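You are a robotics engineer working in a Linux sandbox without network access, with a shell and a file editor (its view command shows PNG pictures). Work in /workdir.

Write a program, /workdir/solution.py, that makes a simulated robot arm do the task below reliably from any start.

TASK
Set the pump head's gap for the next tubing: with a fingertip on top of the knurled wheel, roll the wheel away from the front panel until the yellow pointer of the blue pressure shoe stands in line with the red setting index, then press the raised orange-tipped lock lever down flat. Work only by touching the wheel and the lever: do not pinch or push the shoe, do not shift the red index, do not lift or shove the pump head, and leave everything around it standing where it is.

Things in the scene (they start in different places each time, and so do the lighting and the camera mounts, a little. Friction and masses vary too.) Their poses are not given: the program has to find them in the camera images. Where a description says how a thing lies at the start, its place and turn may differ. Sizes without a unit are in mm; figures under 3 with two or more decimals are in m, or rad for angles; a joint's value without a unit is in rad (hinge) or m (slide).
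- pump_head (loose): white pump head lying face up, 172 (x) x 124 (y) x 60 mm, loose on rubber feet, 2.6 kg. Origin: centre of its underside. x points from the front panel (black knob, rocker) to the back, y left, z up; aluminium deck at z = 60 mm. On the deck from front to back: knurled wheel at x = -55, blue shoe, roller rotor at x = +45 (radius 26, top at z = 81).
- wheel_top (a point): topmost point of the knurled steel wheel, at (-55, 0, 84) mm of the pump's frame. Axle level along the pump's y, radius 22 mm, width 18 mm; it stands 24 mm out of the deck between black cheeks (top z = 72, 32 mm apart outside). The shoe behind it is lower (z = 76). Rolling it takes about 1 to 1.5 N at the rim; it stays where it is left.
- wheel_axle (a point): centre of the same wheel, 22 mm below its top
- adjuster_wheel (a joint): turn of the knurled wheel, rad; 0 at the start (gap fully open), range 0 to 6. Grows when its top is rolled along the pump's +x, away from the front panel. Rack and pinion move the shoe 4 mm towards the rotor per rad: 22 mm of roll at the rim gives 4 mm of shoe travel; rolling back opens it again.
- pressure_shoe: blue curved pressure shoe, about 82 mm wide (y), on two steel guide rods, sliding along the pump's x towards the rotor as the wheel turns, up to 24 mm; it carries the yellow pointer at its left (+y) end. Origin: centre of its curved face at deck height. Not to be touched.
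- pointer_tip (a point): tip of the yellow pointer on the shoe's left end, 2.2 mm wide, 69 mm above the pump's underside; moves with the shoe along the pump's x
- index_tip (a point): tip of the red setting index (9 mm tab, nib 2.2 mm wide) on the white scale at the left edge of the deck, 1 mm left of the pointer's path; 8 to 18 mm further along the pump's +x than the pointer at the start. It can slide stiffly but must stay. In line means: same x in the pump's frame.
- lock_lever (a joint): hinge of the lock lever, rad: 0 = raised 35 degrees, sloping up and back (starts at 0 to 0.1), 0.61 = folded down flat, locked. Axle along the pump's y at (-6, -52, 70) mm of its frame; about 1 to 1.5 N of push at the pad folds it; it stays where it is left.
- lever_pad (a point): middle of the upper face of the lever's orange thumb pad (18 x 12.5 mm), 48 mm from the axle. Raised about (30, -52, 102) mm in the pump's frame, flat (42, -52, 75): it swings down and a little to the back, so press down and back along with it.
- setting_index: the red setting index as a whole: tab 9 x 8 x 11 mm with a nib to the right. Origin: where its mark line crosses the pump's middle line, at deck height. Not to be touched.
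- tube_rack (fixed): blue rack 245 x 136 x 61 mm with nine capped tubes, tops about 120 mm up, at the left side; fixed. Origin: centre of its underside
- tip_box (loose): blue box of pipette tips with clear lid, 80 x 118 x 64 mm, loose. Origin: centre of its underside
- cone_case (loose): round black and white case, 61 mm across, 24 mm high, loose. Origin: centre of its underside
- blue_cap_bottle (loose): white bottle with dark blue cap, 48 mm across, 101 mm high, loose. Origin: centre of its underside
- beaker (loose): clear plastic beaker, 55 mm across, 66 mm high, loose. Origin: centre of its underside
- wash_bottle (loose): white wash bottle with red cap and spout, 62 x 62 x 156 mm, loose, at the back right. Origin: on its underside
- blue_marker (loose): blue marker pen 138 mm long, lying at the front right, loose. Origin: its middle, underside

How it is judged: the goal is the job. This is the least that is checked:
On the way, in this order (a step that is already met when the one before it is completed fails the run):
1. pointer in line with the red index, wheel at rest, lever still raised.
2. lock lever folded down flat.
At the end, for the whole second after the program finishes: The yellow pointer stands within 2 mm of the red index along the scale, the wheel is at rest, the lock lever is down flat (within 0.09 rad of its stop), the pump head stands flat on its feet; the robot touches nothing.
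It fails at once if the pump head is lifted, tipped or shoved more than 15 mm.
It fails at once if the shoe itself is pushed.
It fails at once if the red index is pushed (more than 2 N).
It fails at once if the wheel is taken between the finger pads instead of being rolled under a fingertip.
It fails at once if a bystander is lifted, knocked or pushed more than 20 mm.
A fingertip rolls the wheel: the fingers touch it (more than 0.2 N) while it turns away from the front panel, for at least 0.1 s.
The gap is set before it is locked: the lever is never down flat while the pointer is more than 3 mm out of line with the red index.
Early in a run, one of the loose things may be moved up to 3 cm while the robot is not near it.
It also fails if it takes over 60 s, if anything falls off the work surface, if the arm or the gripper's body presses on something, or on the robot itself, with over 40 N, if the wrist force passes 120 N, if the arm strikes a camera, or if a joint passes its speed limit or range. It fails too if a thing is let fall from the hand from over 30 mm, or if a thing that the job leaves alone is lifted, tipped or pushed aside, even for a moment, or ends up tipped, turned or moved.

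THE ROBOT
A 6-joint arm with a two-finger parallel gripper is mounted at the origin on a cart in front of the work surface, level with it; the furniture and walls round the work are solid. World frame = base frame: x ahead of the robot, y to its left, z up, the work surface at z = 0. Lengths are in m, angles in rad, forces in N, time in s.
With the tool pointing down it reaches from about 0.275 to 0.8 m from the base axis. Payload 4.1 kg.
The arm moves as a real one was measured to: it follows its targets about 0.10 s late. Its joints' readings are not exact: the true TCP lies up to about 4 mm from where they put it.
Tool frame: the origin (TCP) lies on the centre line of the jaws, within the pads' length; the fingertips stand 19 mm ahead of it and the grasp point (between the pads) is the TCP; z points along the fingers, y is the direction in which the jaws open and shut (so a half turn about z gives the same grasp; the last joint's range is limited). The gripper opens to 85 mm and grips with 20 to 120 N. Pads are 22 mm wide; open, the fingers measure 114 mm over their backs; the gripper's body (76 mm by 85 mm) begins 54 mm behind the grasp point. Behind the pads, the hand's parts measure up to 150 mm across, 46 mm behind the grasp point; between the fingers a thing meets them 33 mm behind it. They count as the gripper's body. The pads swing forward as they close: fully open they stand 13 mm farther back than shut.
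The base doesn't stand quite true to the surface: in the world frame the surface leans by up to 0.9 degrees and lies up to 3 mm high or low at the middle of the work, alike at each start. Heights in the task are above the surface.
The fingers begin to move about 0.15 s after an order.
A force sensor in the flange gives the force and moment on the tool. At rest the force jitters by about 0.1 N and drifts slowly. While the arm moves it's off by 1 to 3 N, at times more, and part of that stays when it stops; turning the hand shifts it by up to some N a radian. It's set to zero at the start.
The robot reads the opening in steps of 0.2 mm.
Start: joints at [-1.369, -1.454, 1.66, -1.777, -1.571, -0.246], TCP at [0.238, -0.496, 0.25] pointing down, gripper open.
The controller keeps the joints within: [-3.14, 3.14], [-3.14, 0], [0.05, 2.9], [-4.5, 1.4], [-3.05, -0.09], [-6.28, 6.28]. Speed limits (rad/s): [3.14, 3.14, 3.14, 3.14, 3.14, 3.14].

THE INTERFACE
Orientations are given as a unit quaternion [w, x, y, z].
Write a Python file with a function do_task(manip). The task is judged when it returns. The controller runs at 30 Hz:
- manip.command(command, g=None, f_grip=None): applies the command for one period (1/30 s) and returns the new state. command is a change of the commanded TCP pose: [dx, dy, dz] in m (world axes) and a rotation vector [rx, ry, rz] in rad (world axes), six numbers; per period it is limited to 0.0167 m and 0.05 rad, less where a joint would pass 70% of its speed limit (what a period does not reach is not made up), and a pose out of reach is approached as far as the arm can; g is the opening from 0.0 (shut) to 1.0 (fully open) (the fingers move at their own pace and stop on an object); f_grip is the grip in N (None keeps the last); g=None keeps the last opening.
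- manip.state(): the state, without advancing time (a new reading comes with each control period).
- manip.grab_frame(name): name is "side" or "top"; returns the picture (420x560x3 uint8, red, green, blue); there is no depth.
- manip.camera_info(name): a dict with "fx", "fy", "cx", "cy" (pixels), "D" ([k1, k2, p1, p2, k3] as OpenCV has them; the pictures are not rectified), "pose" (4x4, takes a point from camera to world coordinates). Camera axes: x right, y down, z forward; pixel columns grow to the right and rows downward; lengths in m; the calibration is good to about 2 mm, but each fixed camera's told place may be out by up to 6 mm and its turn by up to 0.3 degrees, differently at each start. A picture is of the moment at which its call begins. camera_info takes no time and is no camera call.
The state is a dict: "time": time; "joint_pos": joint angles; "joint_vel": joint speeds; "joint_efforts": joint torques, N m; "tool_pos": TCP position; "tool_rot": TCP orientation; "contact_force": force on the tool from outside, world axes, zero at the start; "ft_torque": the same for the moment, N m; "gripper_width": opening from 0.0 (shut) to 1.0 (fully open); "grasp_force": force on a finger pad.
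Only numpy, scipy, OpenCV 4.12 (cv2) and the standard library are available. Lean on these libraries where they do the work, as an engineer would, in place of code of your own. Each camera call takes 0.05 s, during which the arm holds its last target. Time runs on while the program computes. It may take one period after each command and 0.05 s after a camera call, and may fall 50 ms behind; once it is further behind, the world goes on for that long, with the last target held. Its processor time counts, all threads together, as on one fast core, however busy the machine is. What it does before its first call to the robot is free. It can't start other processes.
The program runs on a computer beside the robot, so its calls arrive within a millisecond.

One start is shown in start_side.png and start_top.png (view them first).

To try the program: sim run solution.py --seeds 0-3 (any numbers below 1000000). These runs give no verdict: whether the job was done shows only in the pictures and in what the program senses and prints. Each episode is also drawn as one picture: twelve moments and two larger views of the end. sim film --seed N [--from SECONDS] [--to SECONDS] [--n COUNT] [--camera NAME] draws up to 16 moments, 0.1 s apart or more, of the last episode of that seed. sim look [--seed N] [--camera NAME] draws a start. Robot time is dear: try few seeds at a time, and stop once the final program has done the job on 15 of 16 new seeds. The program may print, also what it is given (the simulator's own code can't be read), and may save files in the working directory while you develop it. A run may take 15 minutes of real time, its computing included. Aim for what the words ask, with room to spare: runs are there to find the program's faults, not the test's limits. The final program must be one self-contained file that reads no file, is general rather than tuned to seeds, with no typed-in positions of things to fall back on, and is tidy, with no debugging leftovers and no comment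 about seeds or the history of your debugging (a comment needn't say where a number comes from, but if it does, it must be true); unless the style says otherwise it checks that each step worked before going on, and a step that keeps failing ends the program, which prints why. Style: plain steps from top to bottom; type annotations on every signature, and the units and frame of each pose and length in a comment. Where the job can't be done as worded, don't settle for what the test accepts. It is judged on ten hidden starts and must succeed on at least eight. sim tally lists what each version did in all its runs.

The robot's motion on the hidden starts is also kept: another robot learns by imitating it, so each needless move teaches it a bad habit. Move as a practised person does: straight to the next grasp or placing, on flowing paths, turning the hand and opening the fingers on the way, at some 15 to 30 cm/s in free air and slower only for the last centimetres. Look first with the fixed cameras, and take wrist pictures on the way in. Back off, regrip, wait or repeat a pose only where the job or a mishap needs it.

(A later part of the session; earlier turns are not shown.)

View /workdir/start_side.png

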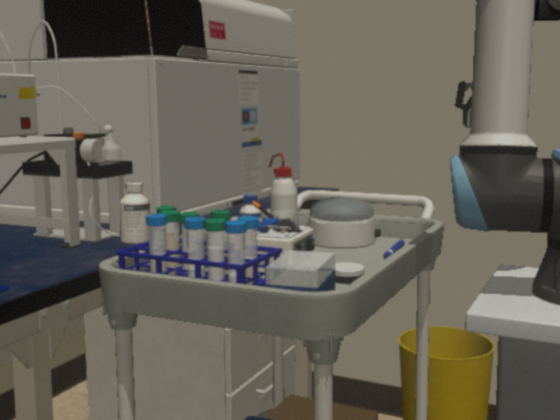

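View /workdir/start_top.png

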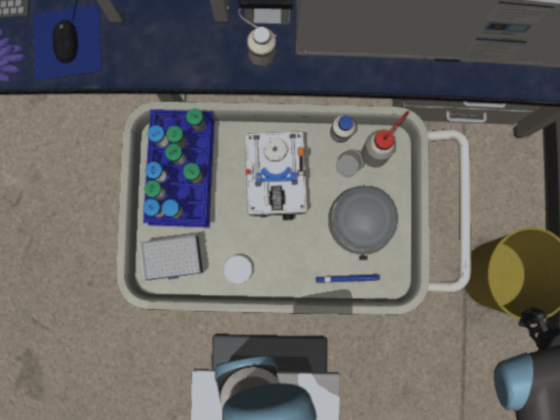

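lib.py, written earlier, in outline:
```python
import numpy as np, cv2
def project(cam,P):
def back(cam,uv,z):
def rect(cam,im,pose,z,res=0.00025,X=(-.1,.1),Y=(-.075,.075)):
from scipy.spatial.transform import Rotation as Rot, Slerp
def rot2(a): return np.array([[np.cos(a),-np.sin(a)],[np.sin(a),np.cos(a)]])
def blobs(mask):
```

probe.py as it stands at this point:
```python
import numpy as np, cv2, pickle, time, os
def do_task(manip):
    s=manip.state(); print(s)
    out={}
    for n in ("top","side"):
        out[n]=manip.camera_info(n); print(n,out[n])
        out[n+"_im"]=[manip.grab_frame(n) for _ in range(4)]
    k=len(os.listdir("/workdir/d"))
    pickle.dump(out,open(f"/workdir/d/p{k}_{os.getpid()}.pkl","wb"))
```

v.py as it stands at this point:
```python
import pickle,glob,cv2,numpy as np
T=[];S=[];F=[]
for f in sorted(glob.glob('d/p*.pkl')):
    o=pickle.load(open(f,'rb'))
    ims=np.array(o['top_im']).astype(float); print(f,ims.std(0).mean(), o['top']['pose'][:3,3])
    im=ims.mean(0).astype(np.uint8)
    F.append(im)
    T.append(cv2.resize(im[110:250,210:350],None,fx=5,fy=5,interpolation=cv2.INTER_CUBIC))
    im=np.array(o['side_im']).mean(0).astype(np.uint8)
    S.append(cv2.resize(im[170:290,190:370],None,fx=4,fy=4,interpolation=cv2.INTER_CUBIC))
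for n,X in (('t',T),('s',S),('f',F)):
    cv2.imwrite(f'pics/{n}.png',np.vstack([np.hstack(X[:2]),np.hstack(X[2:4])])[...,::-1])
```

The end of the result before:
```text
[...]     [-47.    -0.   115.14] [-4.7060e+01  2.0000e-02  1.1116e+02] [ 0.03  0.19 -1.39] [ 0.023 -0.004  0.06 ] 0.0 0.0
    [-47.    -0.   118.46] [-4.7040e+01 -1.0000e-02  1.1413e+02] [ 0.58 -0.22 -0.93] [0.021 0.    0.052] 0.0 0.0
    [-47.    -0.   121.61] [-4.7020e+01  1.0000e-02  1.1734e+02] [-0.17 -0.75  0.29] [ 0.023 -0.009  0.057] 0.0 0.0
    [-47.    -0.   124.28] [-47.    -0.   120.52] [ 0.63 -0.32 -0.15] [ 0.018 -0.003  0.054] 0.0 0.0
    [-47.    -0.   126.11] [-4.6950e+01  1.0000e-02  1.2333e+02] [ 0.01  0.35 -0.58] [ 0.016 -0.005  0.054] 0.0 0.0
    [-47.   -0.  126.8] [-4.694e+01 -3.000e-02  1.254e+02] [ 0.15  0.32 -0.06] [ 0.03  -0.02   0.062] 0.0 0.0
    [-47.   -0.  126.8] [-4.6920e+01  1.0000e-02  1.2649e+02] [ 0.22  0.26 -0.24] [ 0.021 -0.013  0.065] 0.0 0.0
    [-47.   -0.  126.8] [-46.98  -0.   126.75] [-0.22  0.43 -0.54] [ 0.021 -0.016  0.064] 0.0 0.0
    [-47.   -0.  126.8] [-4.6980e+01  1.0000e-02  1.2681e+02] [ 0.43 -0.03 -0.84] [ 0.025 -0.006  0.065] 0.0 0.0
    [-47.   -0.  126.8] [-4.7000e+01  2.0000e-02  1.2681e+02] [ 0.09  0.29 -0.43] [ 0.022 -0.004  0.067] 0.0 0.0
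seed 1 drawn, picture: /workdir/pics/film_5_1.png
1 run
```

```bash
cd /workdir; cat > v3.py <<'E'
import pickle,cv2,numpy as np
from lib import *
cams,pose,pics,log=pickle.load(open('d/e1.pkl','rb'))
T=[];S=[]
for tag,s,t,sd in pics:
    R=Rot.from_quat(s['tool_rot'],scalar_first=True); tip=s['tool_pos']+R.apply([0,0,.019])
    for im,cam,(x0,y0,w,h),L in((t,cams['top'],(190,120,150,150),T),(sd,cams['side'],(220,110,150,150),S)):
        c=cv2.resize(im[y0:y0+h,x0:x0+w],None,fx=4,fy=4,interpolation=cv2.INTER_CUBIC)
        u=(project(cam,tip)-[x0,y0]+.5)*4-.5; cv2.circle(c,tuple(int(v) for v in u),3,(0,255,0),-1)
        cv2.putText(c,tag,(5,20),0,.7,(255,255,0),2); L.append(c)
for n,X in(('t',T),('s',S)): cv2.imwrite(f'pics/{n}.png',np.vstack([np.hstack(X[i:i+3]) for i in(0,3,6)])[...,::-1])
E
python3 v3.py
```

View /workdir/pics/t.png

View /workdir/pics/s.png

View /workdir/pics/film_5_1.png

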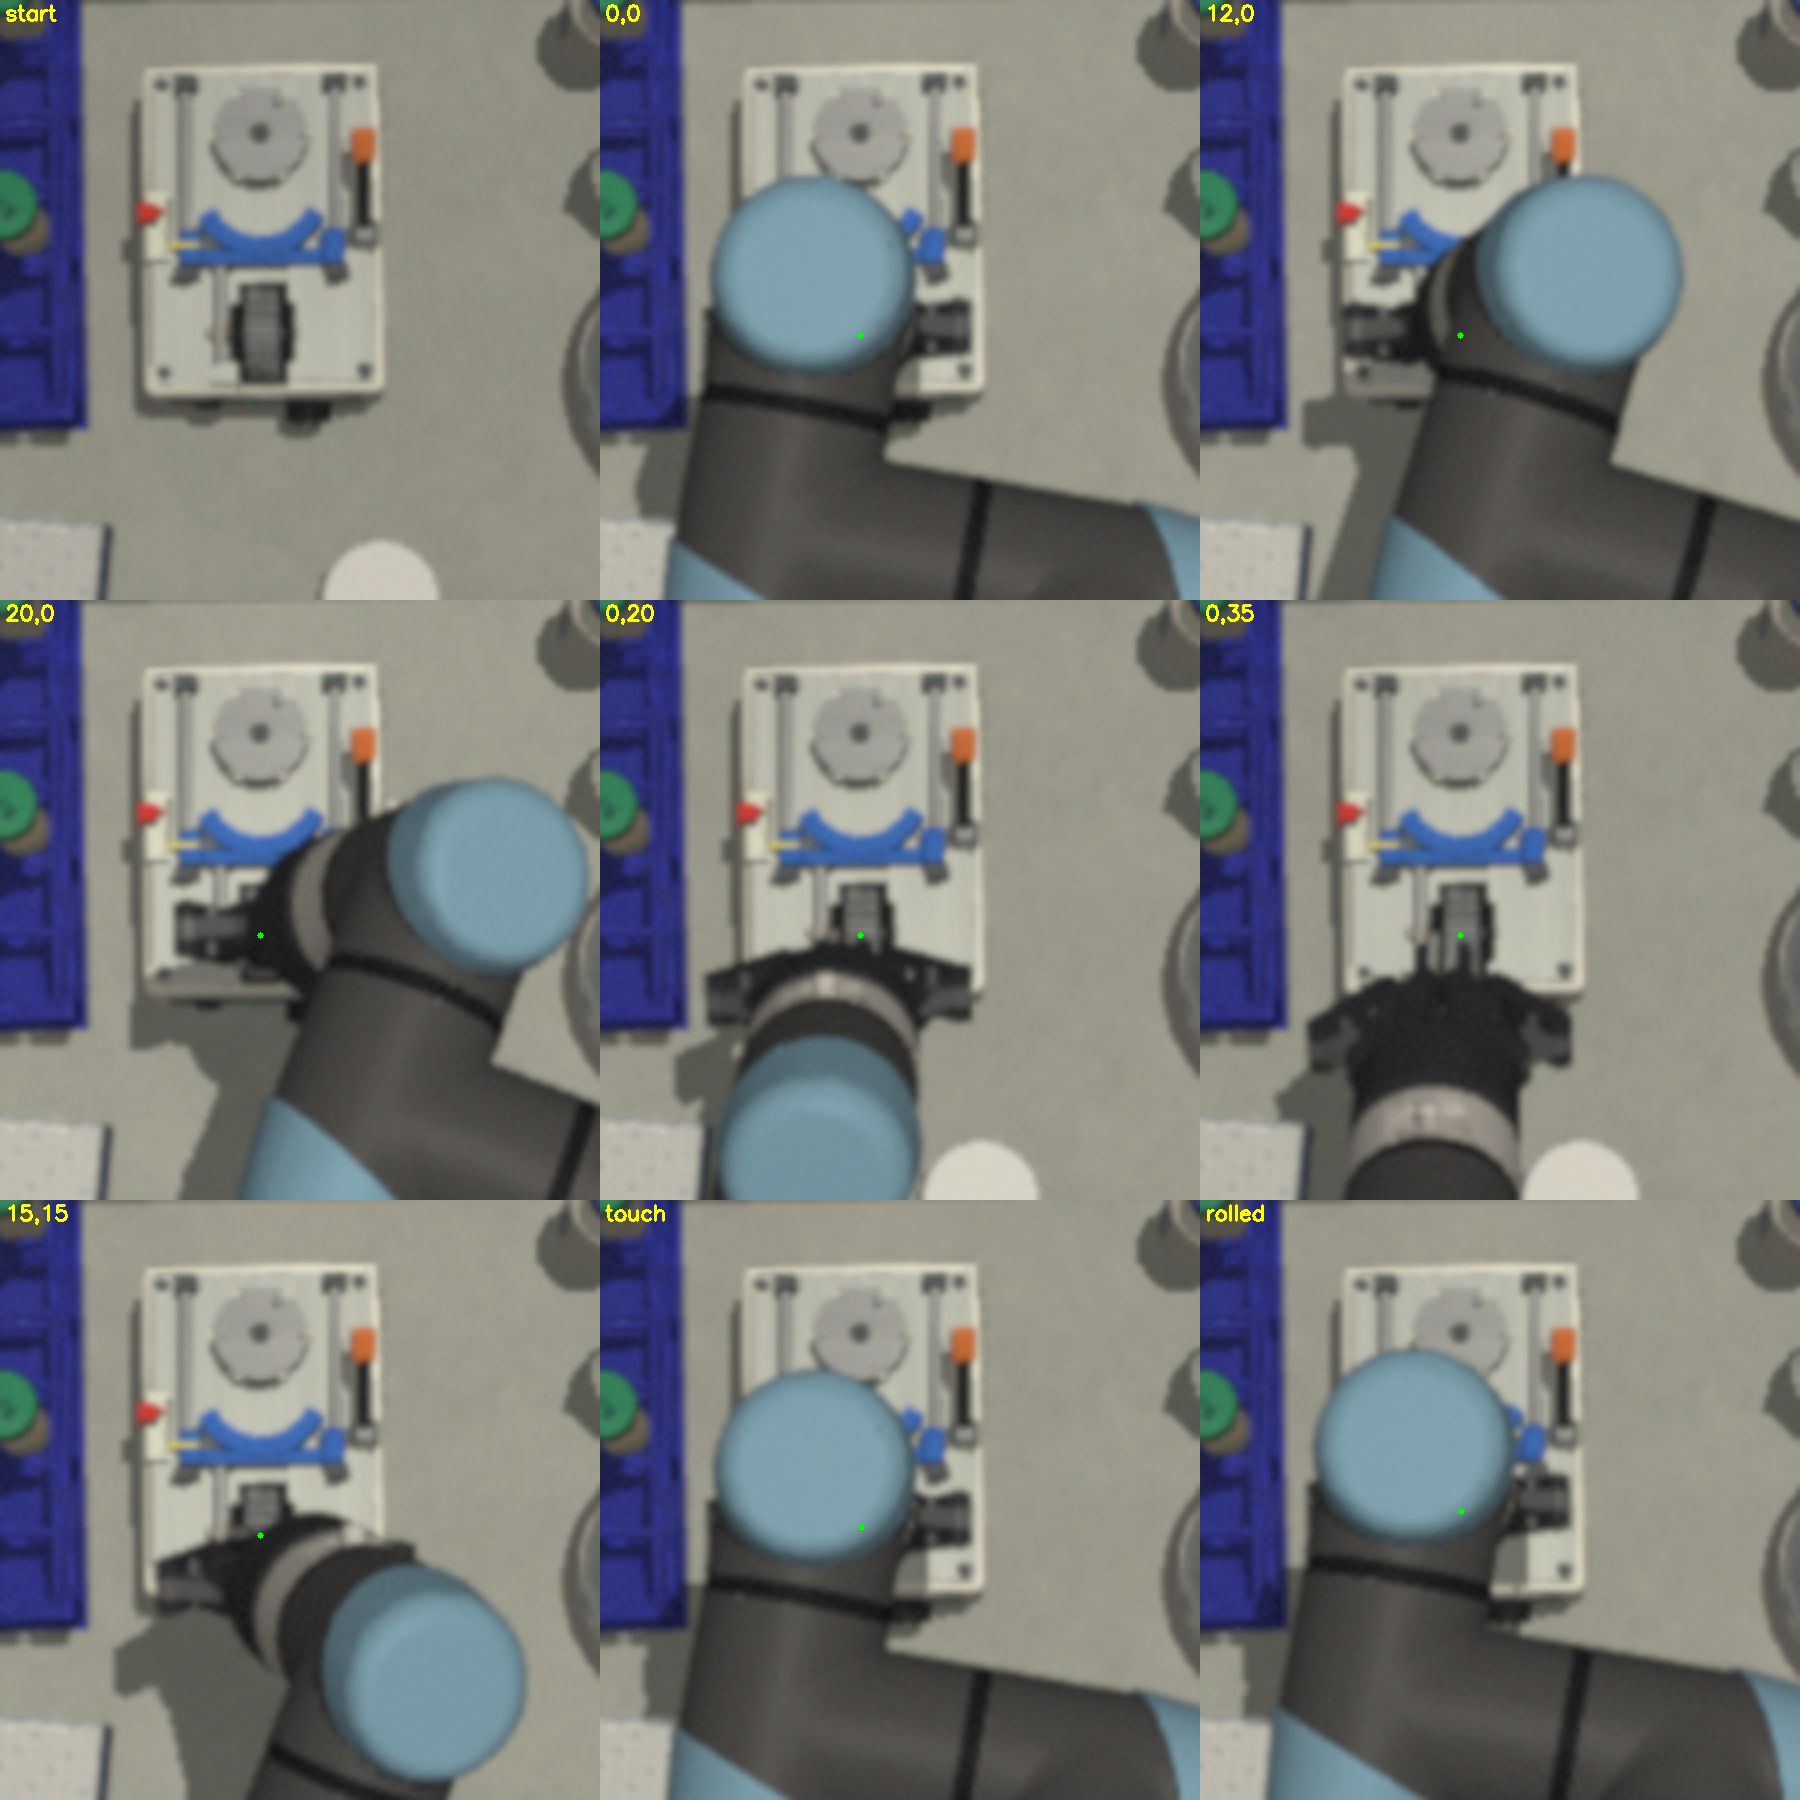

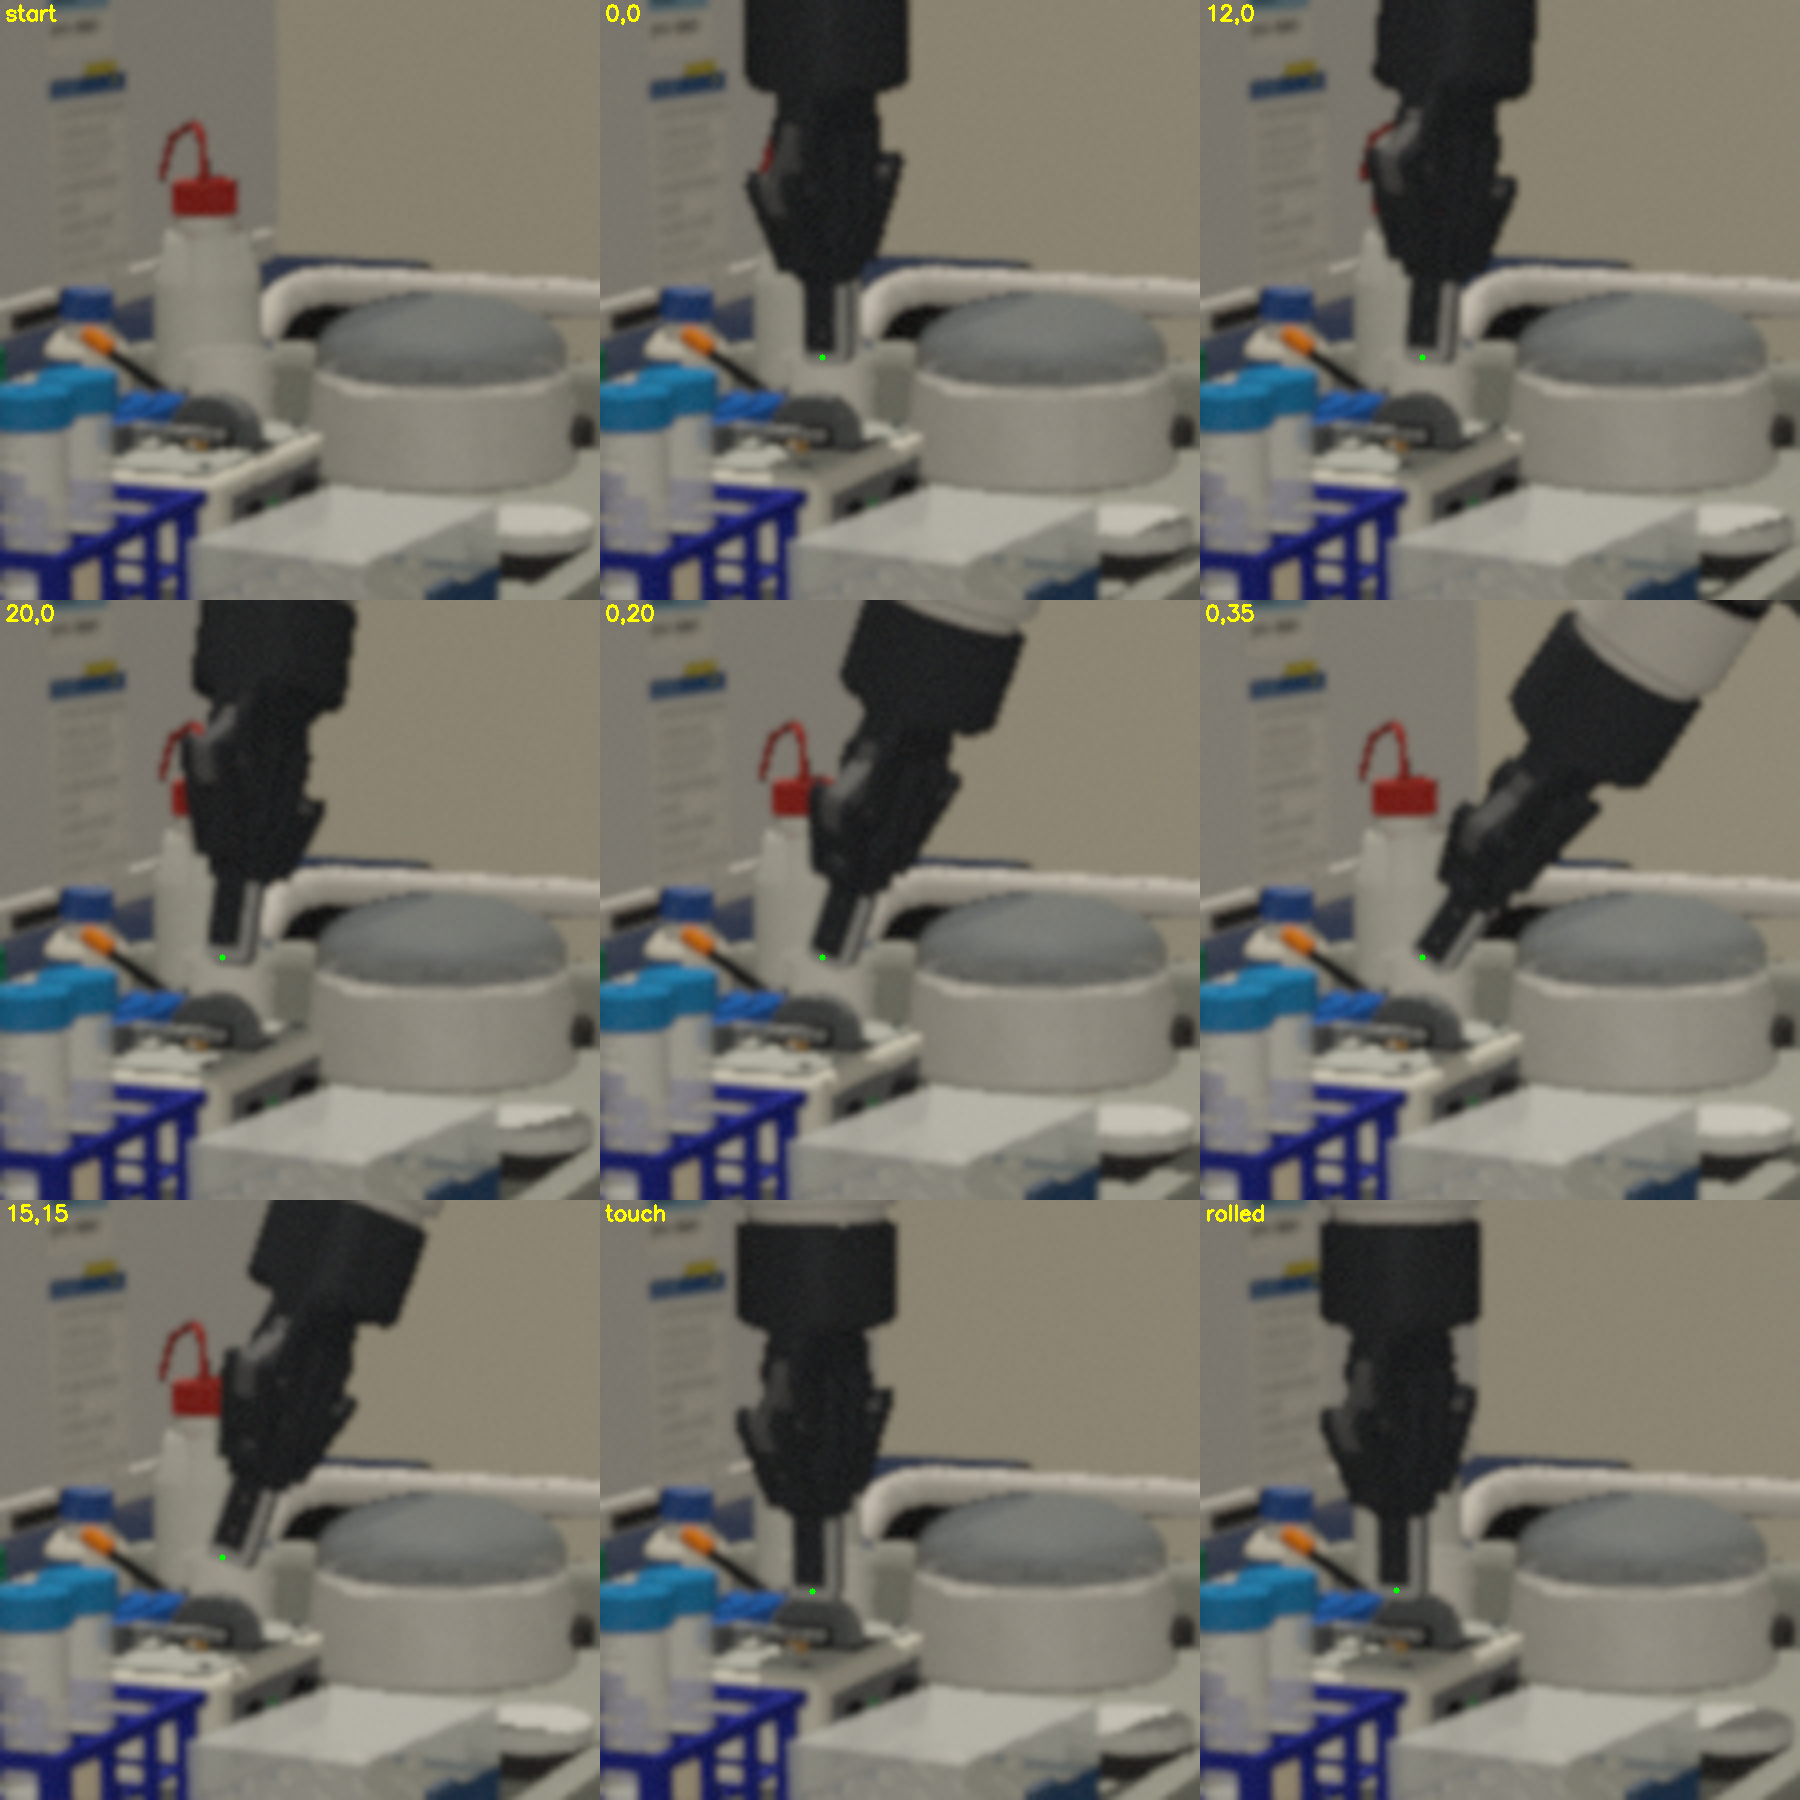

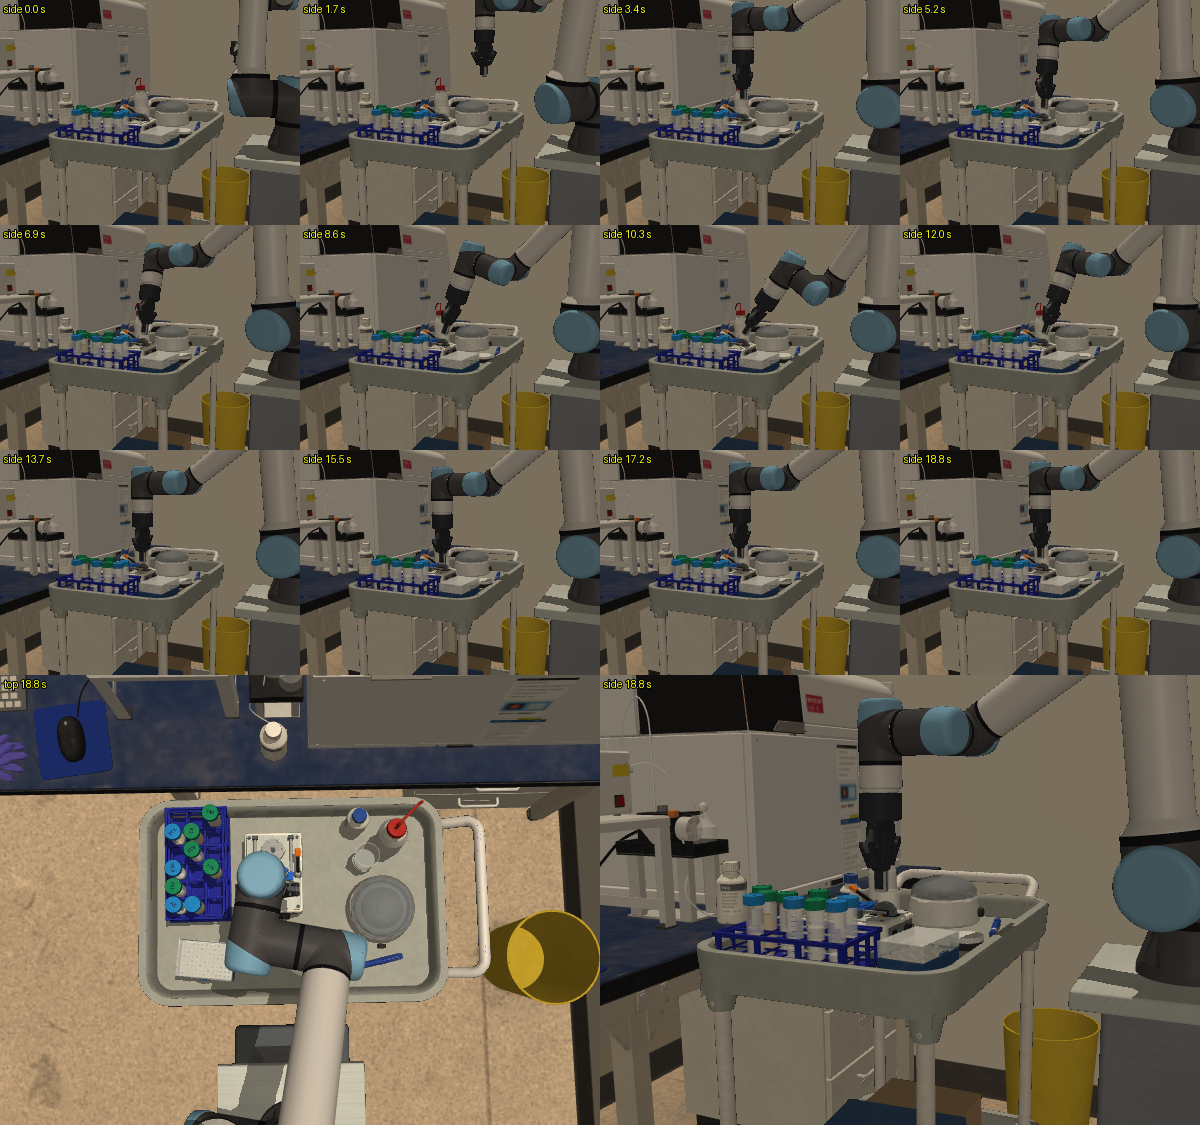

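```bash
cd /workdir; cat > probe.py <<'E'
import pickle, os
def do_task(manip):
    out={}
    for n in ("top","side"):
        out[n]=manip.camera_info(n); out[n+"_im"]=[manip.grab_frame(n)]
    pickle.dump(out,open(f"/workdir/d/q{os.getpid()}_{abs(out['top']['pose'][0,3])*1e6:.0f}.pkl","wb"))
E
sim run probe.py --seeds 4-15 | tail -1
cat > v4.py <<'E'
import pickle,glob
from lib import *
R=[];T=[]
for f in sorted(glob.glob('d/[pq]*.pkl')):
    o=pickle.load(open(f,'rb')); im=o['top_im'][0]; p,r=find(o['top'],im); print(f,p.round(3),np.degrees(p[2]).round(1),np.abs(r).max())
    T.append(cv2.resize(im[95:315,130:430],None,fx=1.5,fy=1.5,interpolation=cv2.INTER_CUBIC))
    if np.abs(r).max()<.9: R.append(rect(o['top'],im,p,.069,res=.0001,X=(-.035,.025),Y=(-.065,.07)))
M=np.mean(R,0).astype(np.uint8); print(len(R))
for k in range(50,601,50): cv2.line(M,(0,k),(1400,k),(255,255,255)); cv2.putText(M,str(25-k//10),(0,k-2),0,.4,(0,0,0))
for k in range(0,1351,50): cv2.line(M,(k,0),(k,600),(255,255,255)); cv2.putText(M,str(70-k//10),(k+1,12),0,.4,(0,0,0))
cv2.imwrite('pics/t.png',M[...,::-1])
cv2.imwrite('pics/s.png',np.vstack([np.hstack(T[i:i+4]) for i in range(0,16,4)])[...,::-1])
E
python3 v4.py
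```

View /workdir/pics/t.png

View /workdir/pics/s.png

```text
12 run
d/p0_873.pkl [ 0.557  0.036 -0.002] -0.1 0.3
d/p1_874.pkl [0.531 0.008 0.342] 19.6 0.4
d/p2_871.pkl [ 0.568 -0.006  0.101] 5.8 0.3
d/p3_872.pkl [0.53  0.024 0.169] 9.7 5.2
d/q1074_360232.pkl [ 0.523 -0.034  0.038] 2.2 0.4
d/q1076_352445.pkl [ 0.51  -0.028  0.108] 6.2 0.5
d/q1078_377783.pkl [ 0.544 -0.015 -0.137] -7.8 0.4
d/q1081_376914.pkl [ 0.564  0.043 -0.072] -4.1 0.7
d/q1107_351251.pkl [ 0.532 -0.02   0.219] 12.5 0.3
d/q1110_350024.pkl [0.548 0.008 0.156] 8.9 0.5
d/q1113_365087.pkl [ 0.546  0.017 -0.002] -0.1 5.3
d/q1121_353132.pkl [ 0.483 -0.024  0.277] 15.8 0.4
d/q1134_357059.pkl [ 0.521  0.005 -0.09 ] -5.1 0.4
d/q1142_376042.pkl [ 0.563 -0.023  0.103] 5.9 0.7
d/q1150_351960.pkl [ 0.515 -0.01   0.121] 6.9 0.2
d/q1153_355717.pkl [0.518 0.026 0.032] 1.9 0.4
14
```

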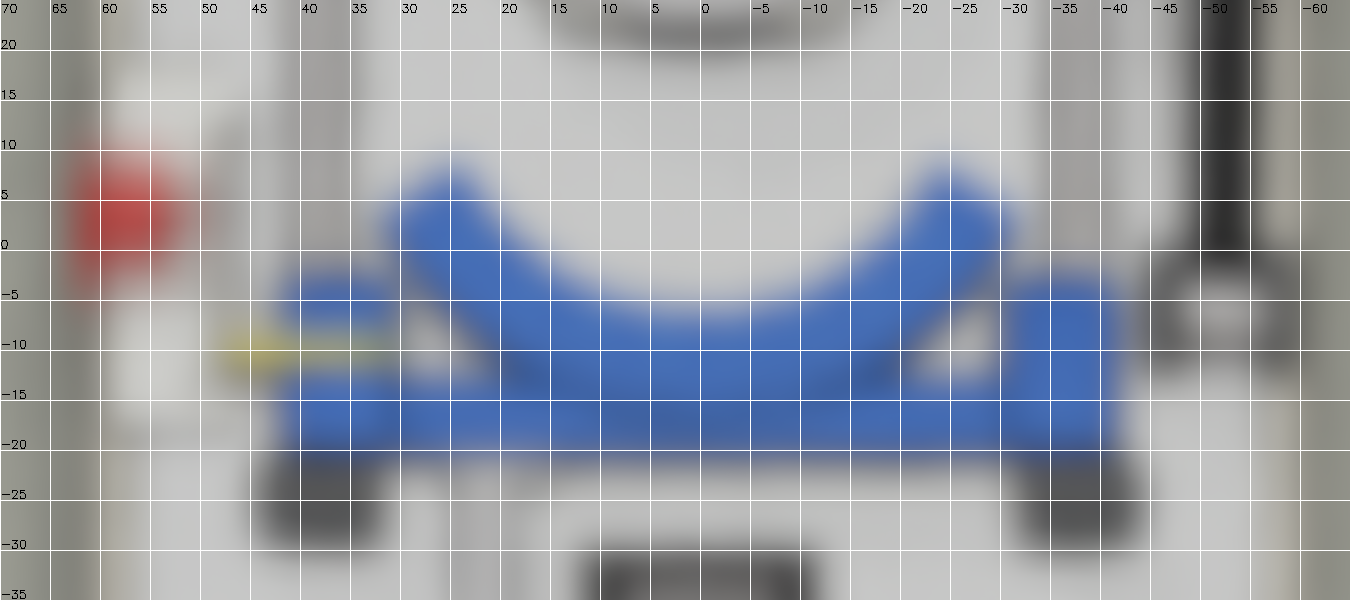

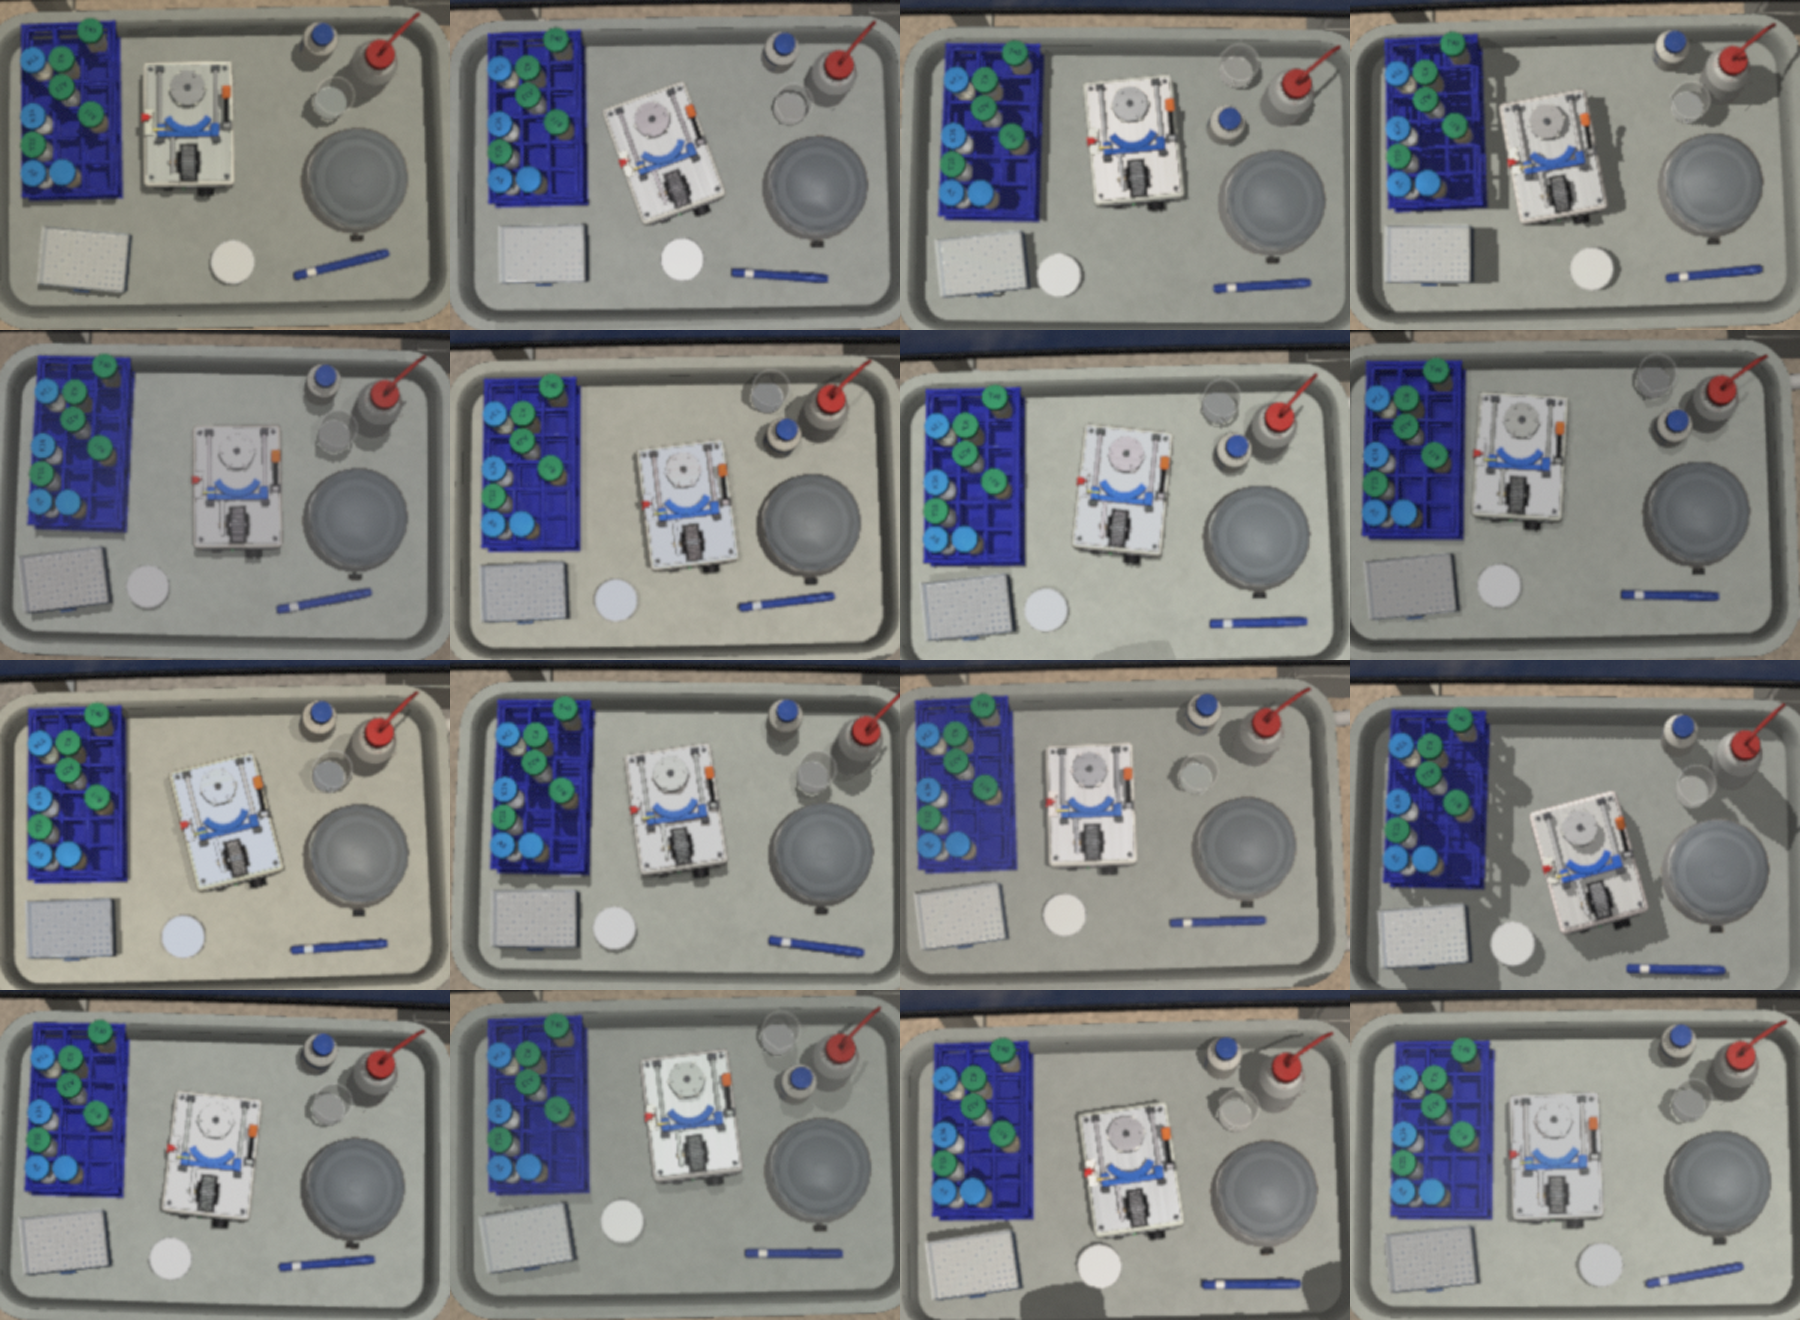

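```bash
cd /workdir; cat > vis.py <<'E'
from lib import *
def plan(cam,im,pose,hx,hy,res):
    x,y=np.meshgrid(np.arange(-hx,hx+1)*res,np.arange(-hy,hy+1)*res)
    c,s=np.cos(pose[2]),np.sin(pose[2])
    P=np.stack([pose[0]+c*x-s*y,pose[1]+s*x+c*y,np.full_like(x,.069)],-1)
    return cv2.remap(im.astype(np.float32),project(cam,P).astype(np.float32),None,cv2.INTER_LINEAR)
def blue(v): return np.clip((v[...,2]-v[...,0])/(v[...,2]+10),0,1)
def shoe(hx,hy,res,yaw=0,p=(32,28.6,38,58,-11,-3.3,7.7,30.5,42)):
    k=4; x,y=np.meshgrid(((np.arange((2*hx+1)*k)+.5)/k-.5-hx)*res*1000,((np.arange((2*hy+1)*k)+.5)/k-.5-hy)*res*1000)
    x,y=x*np.cos(yaw)+y*np.sin(yaw),-x*np.sin(yaw)+y*np.cos(yaw)
    r=np.hypot(x-p[0],y); a=np.degrees(np.arctan2(abs(y),p[0]-x))
    m=(r>p[1])&(r<p[2])&(a<p[3])
    m|=(x>p[4])&(abs(y)<p[8])&((x<p[5])|((x<p[6])&(abs(y)>p[7])))
    m&=~((abs(x)<1.6)&(y>30))
    return cv2.GaussianBlur(cv2.resize(m.astype(np.float32),(2*hx+1,2*hy+1),interpolation=cv2.INTER_AREA),(0,0),.0015/res)
def refine(cam,im,pose,T):
    v=blue(plan(cam,im,pose,32,60,.001)); W=np.float32([[1,0,8],[0,1,10]])
    cc,W=cv2.findTransformECC(T,v,W,cv2.MOTION_EUCLIDEAN,(3,30,1e-5),None,1)
    d=(W@[24,50,1]-[32,60])*.001
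    return np.r_[pose[:2]+rot2(pose[2])@d,pose[2]+np.arctan2(W[1,0],W[0,0])],cc
def index(cam,im,pose):
    v=plan(cam,im,pose,56,120,.0005)[120+102:120+119]
    p=((v[...,0]-v[...,1])/(v[...,0]+10)).mean(0); w=np.clip(p-.3*p.max(),0,None)
    return (w@np.arange(-56,57))/w.sum()*.5,p.max()
def pointer(cam,im,pose):
    v=plan(cam,im,pose,8,120,.0005)[120+66:120+94]
    p=(v[...,0]-v[...,2]).mean(0); w=np.clip(p-(p.max()+p.min())/2,0,None)
    return (w@np.arange(-8,9))/w.sum()*.5
E
cat > v5.py <<'E'
import pickle,glob
from vis import *
from scipy.optimize import minimize
D=[]
for f in sorted(glob.glob('d/[pq]*.pkl')):
    o=pickle.load(open(f,'rb')); im=o['top_im'][0]; p,r=find(o['top'],im)
    p[:2]+=rot2(p[2])@[-.01,0]; D.append((o['top'],im,p,np.abs(r).max()<.9))
M=np.mean([blue(plan(c,i,p,24,50,.001)) for c,i,p,ok in D if ok],0)
p0=np.array((32,28.6,38,58,-11,-3.3,7.7,30.5,42))
r=minimize(lambda p:-np.corrcoef(shoe(24,50,.001,0,p).ravel(),M.ravel())[0,1],p0,method='Nelder-Mead',options=dict(initial_simplex=np.vstack([p0,p0+np.eye(9)]),maxfev=1500)); print(r.x.round(1),r.fun)
T=shoe(24,50,.001,0,r.x); E=[]
for c,i,p,ok in D:
    q,cc=refine(c,i,p+[.002,-.002,.05],T); q,cc=refine(c,i,q,T)
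    e=np.r_[(q-p)[:2]@rot2(p[2])*1000,np.degrees(q[2]-p[2]),pointer(c,i,q),pointer(c,i,p),index(c,i,q)[0]-index(c,i,p)[0]]
    print(ok,e.round(2),round(cc,3),np.round(index(c,i,q),2))
    if ok:E.append(e)
print(np.mean(E,0).round(2),np.std(E,0).round(2))
# cap
from scipy.optimize import least_squares
cams,pose,pics,log=pickle.load(open('d/e1.pkl','rb')); cam=cams['top']; O=[]
for tag,s,t,sd in pics[1:]:
    R=Rot.from_quat(s['tool_rot'],scalar_first=True); z=R.apply([0,0,1]); uv=project(cam,s['tool_pos']-.33*z)
    v=t.astype(np.float32); m=((v[...,1]-v[...,0])>.1*v[...,1])&(v[...,2]<1.3*v[...,1])&(v[...,2]>.9*v[...,1])
    a,c=min([b for b in blobs(m) if b[0]>500],key=lambda b:np.linalg.norm(b[1]-uv)); O.append((s['tool_pos'],z,c)); print(tag,a,c,uv,t[int(c[1]),int(c[0])])
f=lambda x:np.concatenate([project(cam,p-x[0]*z+[x[1],x[2],0])-c for p,z,c in O])
r=least_squares(f,[.33,0,0]); print(r.x,r.fun.round(2))
E
python3 v5.py
```

```text
[ 31.9  28.   38.1  59.5 -10.5  -2.2   7.2  30.6  41.5] -0.9923848178194782
True [ 0.16  0.15 -0.01  0.21  0.38 -0.18] 0.987 [16.8   0.56]
True [-0.2   0.15 -0.1   0.04 -0.08  0.1 ] 0.986 [14.35  0.47]
True [-0.17 -0.41  0.19  0.22 -0.09  0.37] 0.985 [10.83  0.55]
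False [ 0.4  -1.01 -0.77 -0.04  0.89 -1.25] 0.986 [9.43 0.52]
True [-0.05 -0.12 -0.08 -0.12 -0.13 -0.02] 0.994 [17.54  0.43]
True [-0.04 -0.16  0.   -0.07 -0.11  0.05] 0.988 [15.1  0.5]
True [ 0.13  0.05  0.06 -0.08  0.01 -0.07] 0.992 [13.2   0.53]
True [-0.18  0.17  0.08 -0.03 -0.26  0.26] 0.992 [7.96 0.51]
True [-0.01 -0.17  0.01 -0.03 -0.05  0.03] 0.985 [16.36  0.48]
True [ 0.13  0.01 -0.27 -0.1   0.22 -0.4 ] 0.99 [13.37  0.52]
False [ 0.02  0.86  0.8   0.14 -0.39  0.74] 0.987 [12.63  0.49]
True [ 0.   -0.16  0.04 -0.1  -0.13  0.05] 0.988 [13.83  0.55]
True [-0.08  0.1   0.08 -0.08 -0.22  0.16] 0.992 [11.    0.51]
True [-0.17 -0.14 -0.01  0.04 -0.12  0.16] 0.988 [12.48  0.47]
True [ 0.32 -0.15  0.07 -0.24  0.03 -0.25] 0.985 [12.31  0.57]
True [ 0.04 -0.1   0.07 -0.2  -0.21  0.03] 0.993 [11.71  0.44]
[-0.01 -0.05  0.01 -0.04 -0.05  0.02] [0.15 0.16 0.11 0.13 0.17 0.19]
0,0 2044 [242.80675147 188.89041096] [245.89601014 180.87854553] [128 162 174]
12,0 2019 [284.49380882 188.04556711] [296.32409436 180.71455369] [127 161 173]
20,0 1966 [311.47049847 188.00152594] [327.93381688 181.39812173] [123 157 171]
0,20 2339 [244.08678923 256.7896537 ] [247.65163336 264.33475764] [115 149 161]
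0,35 2292 [245.70549738 301.88787086] [249.78753405 317.70590377] [108 137 149]
15,15 2166 [294.73268698 238.17359187] [309.33249524 241.27510942] [119 153 165]
touch 1969 [243.44184865 187.02691722] [246.35929048 179.03898449] [128 162 175]
rolled 1970 [243.37563452 181.71878173] [246.30768746 173.6060474 ] [129 163 175]
[ 0.28251102 -0.00526641  0.00707654] [-0.   -0.44 -0.1   0.21 -0.78  0.72  0.2   0.43  0.44 -0.04  0.5   0.05
 -0.13 -0.52 -0.12 -0.4 ]
```

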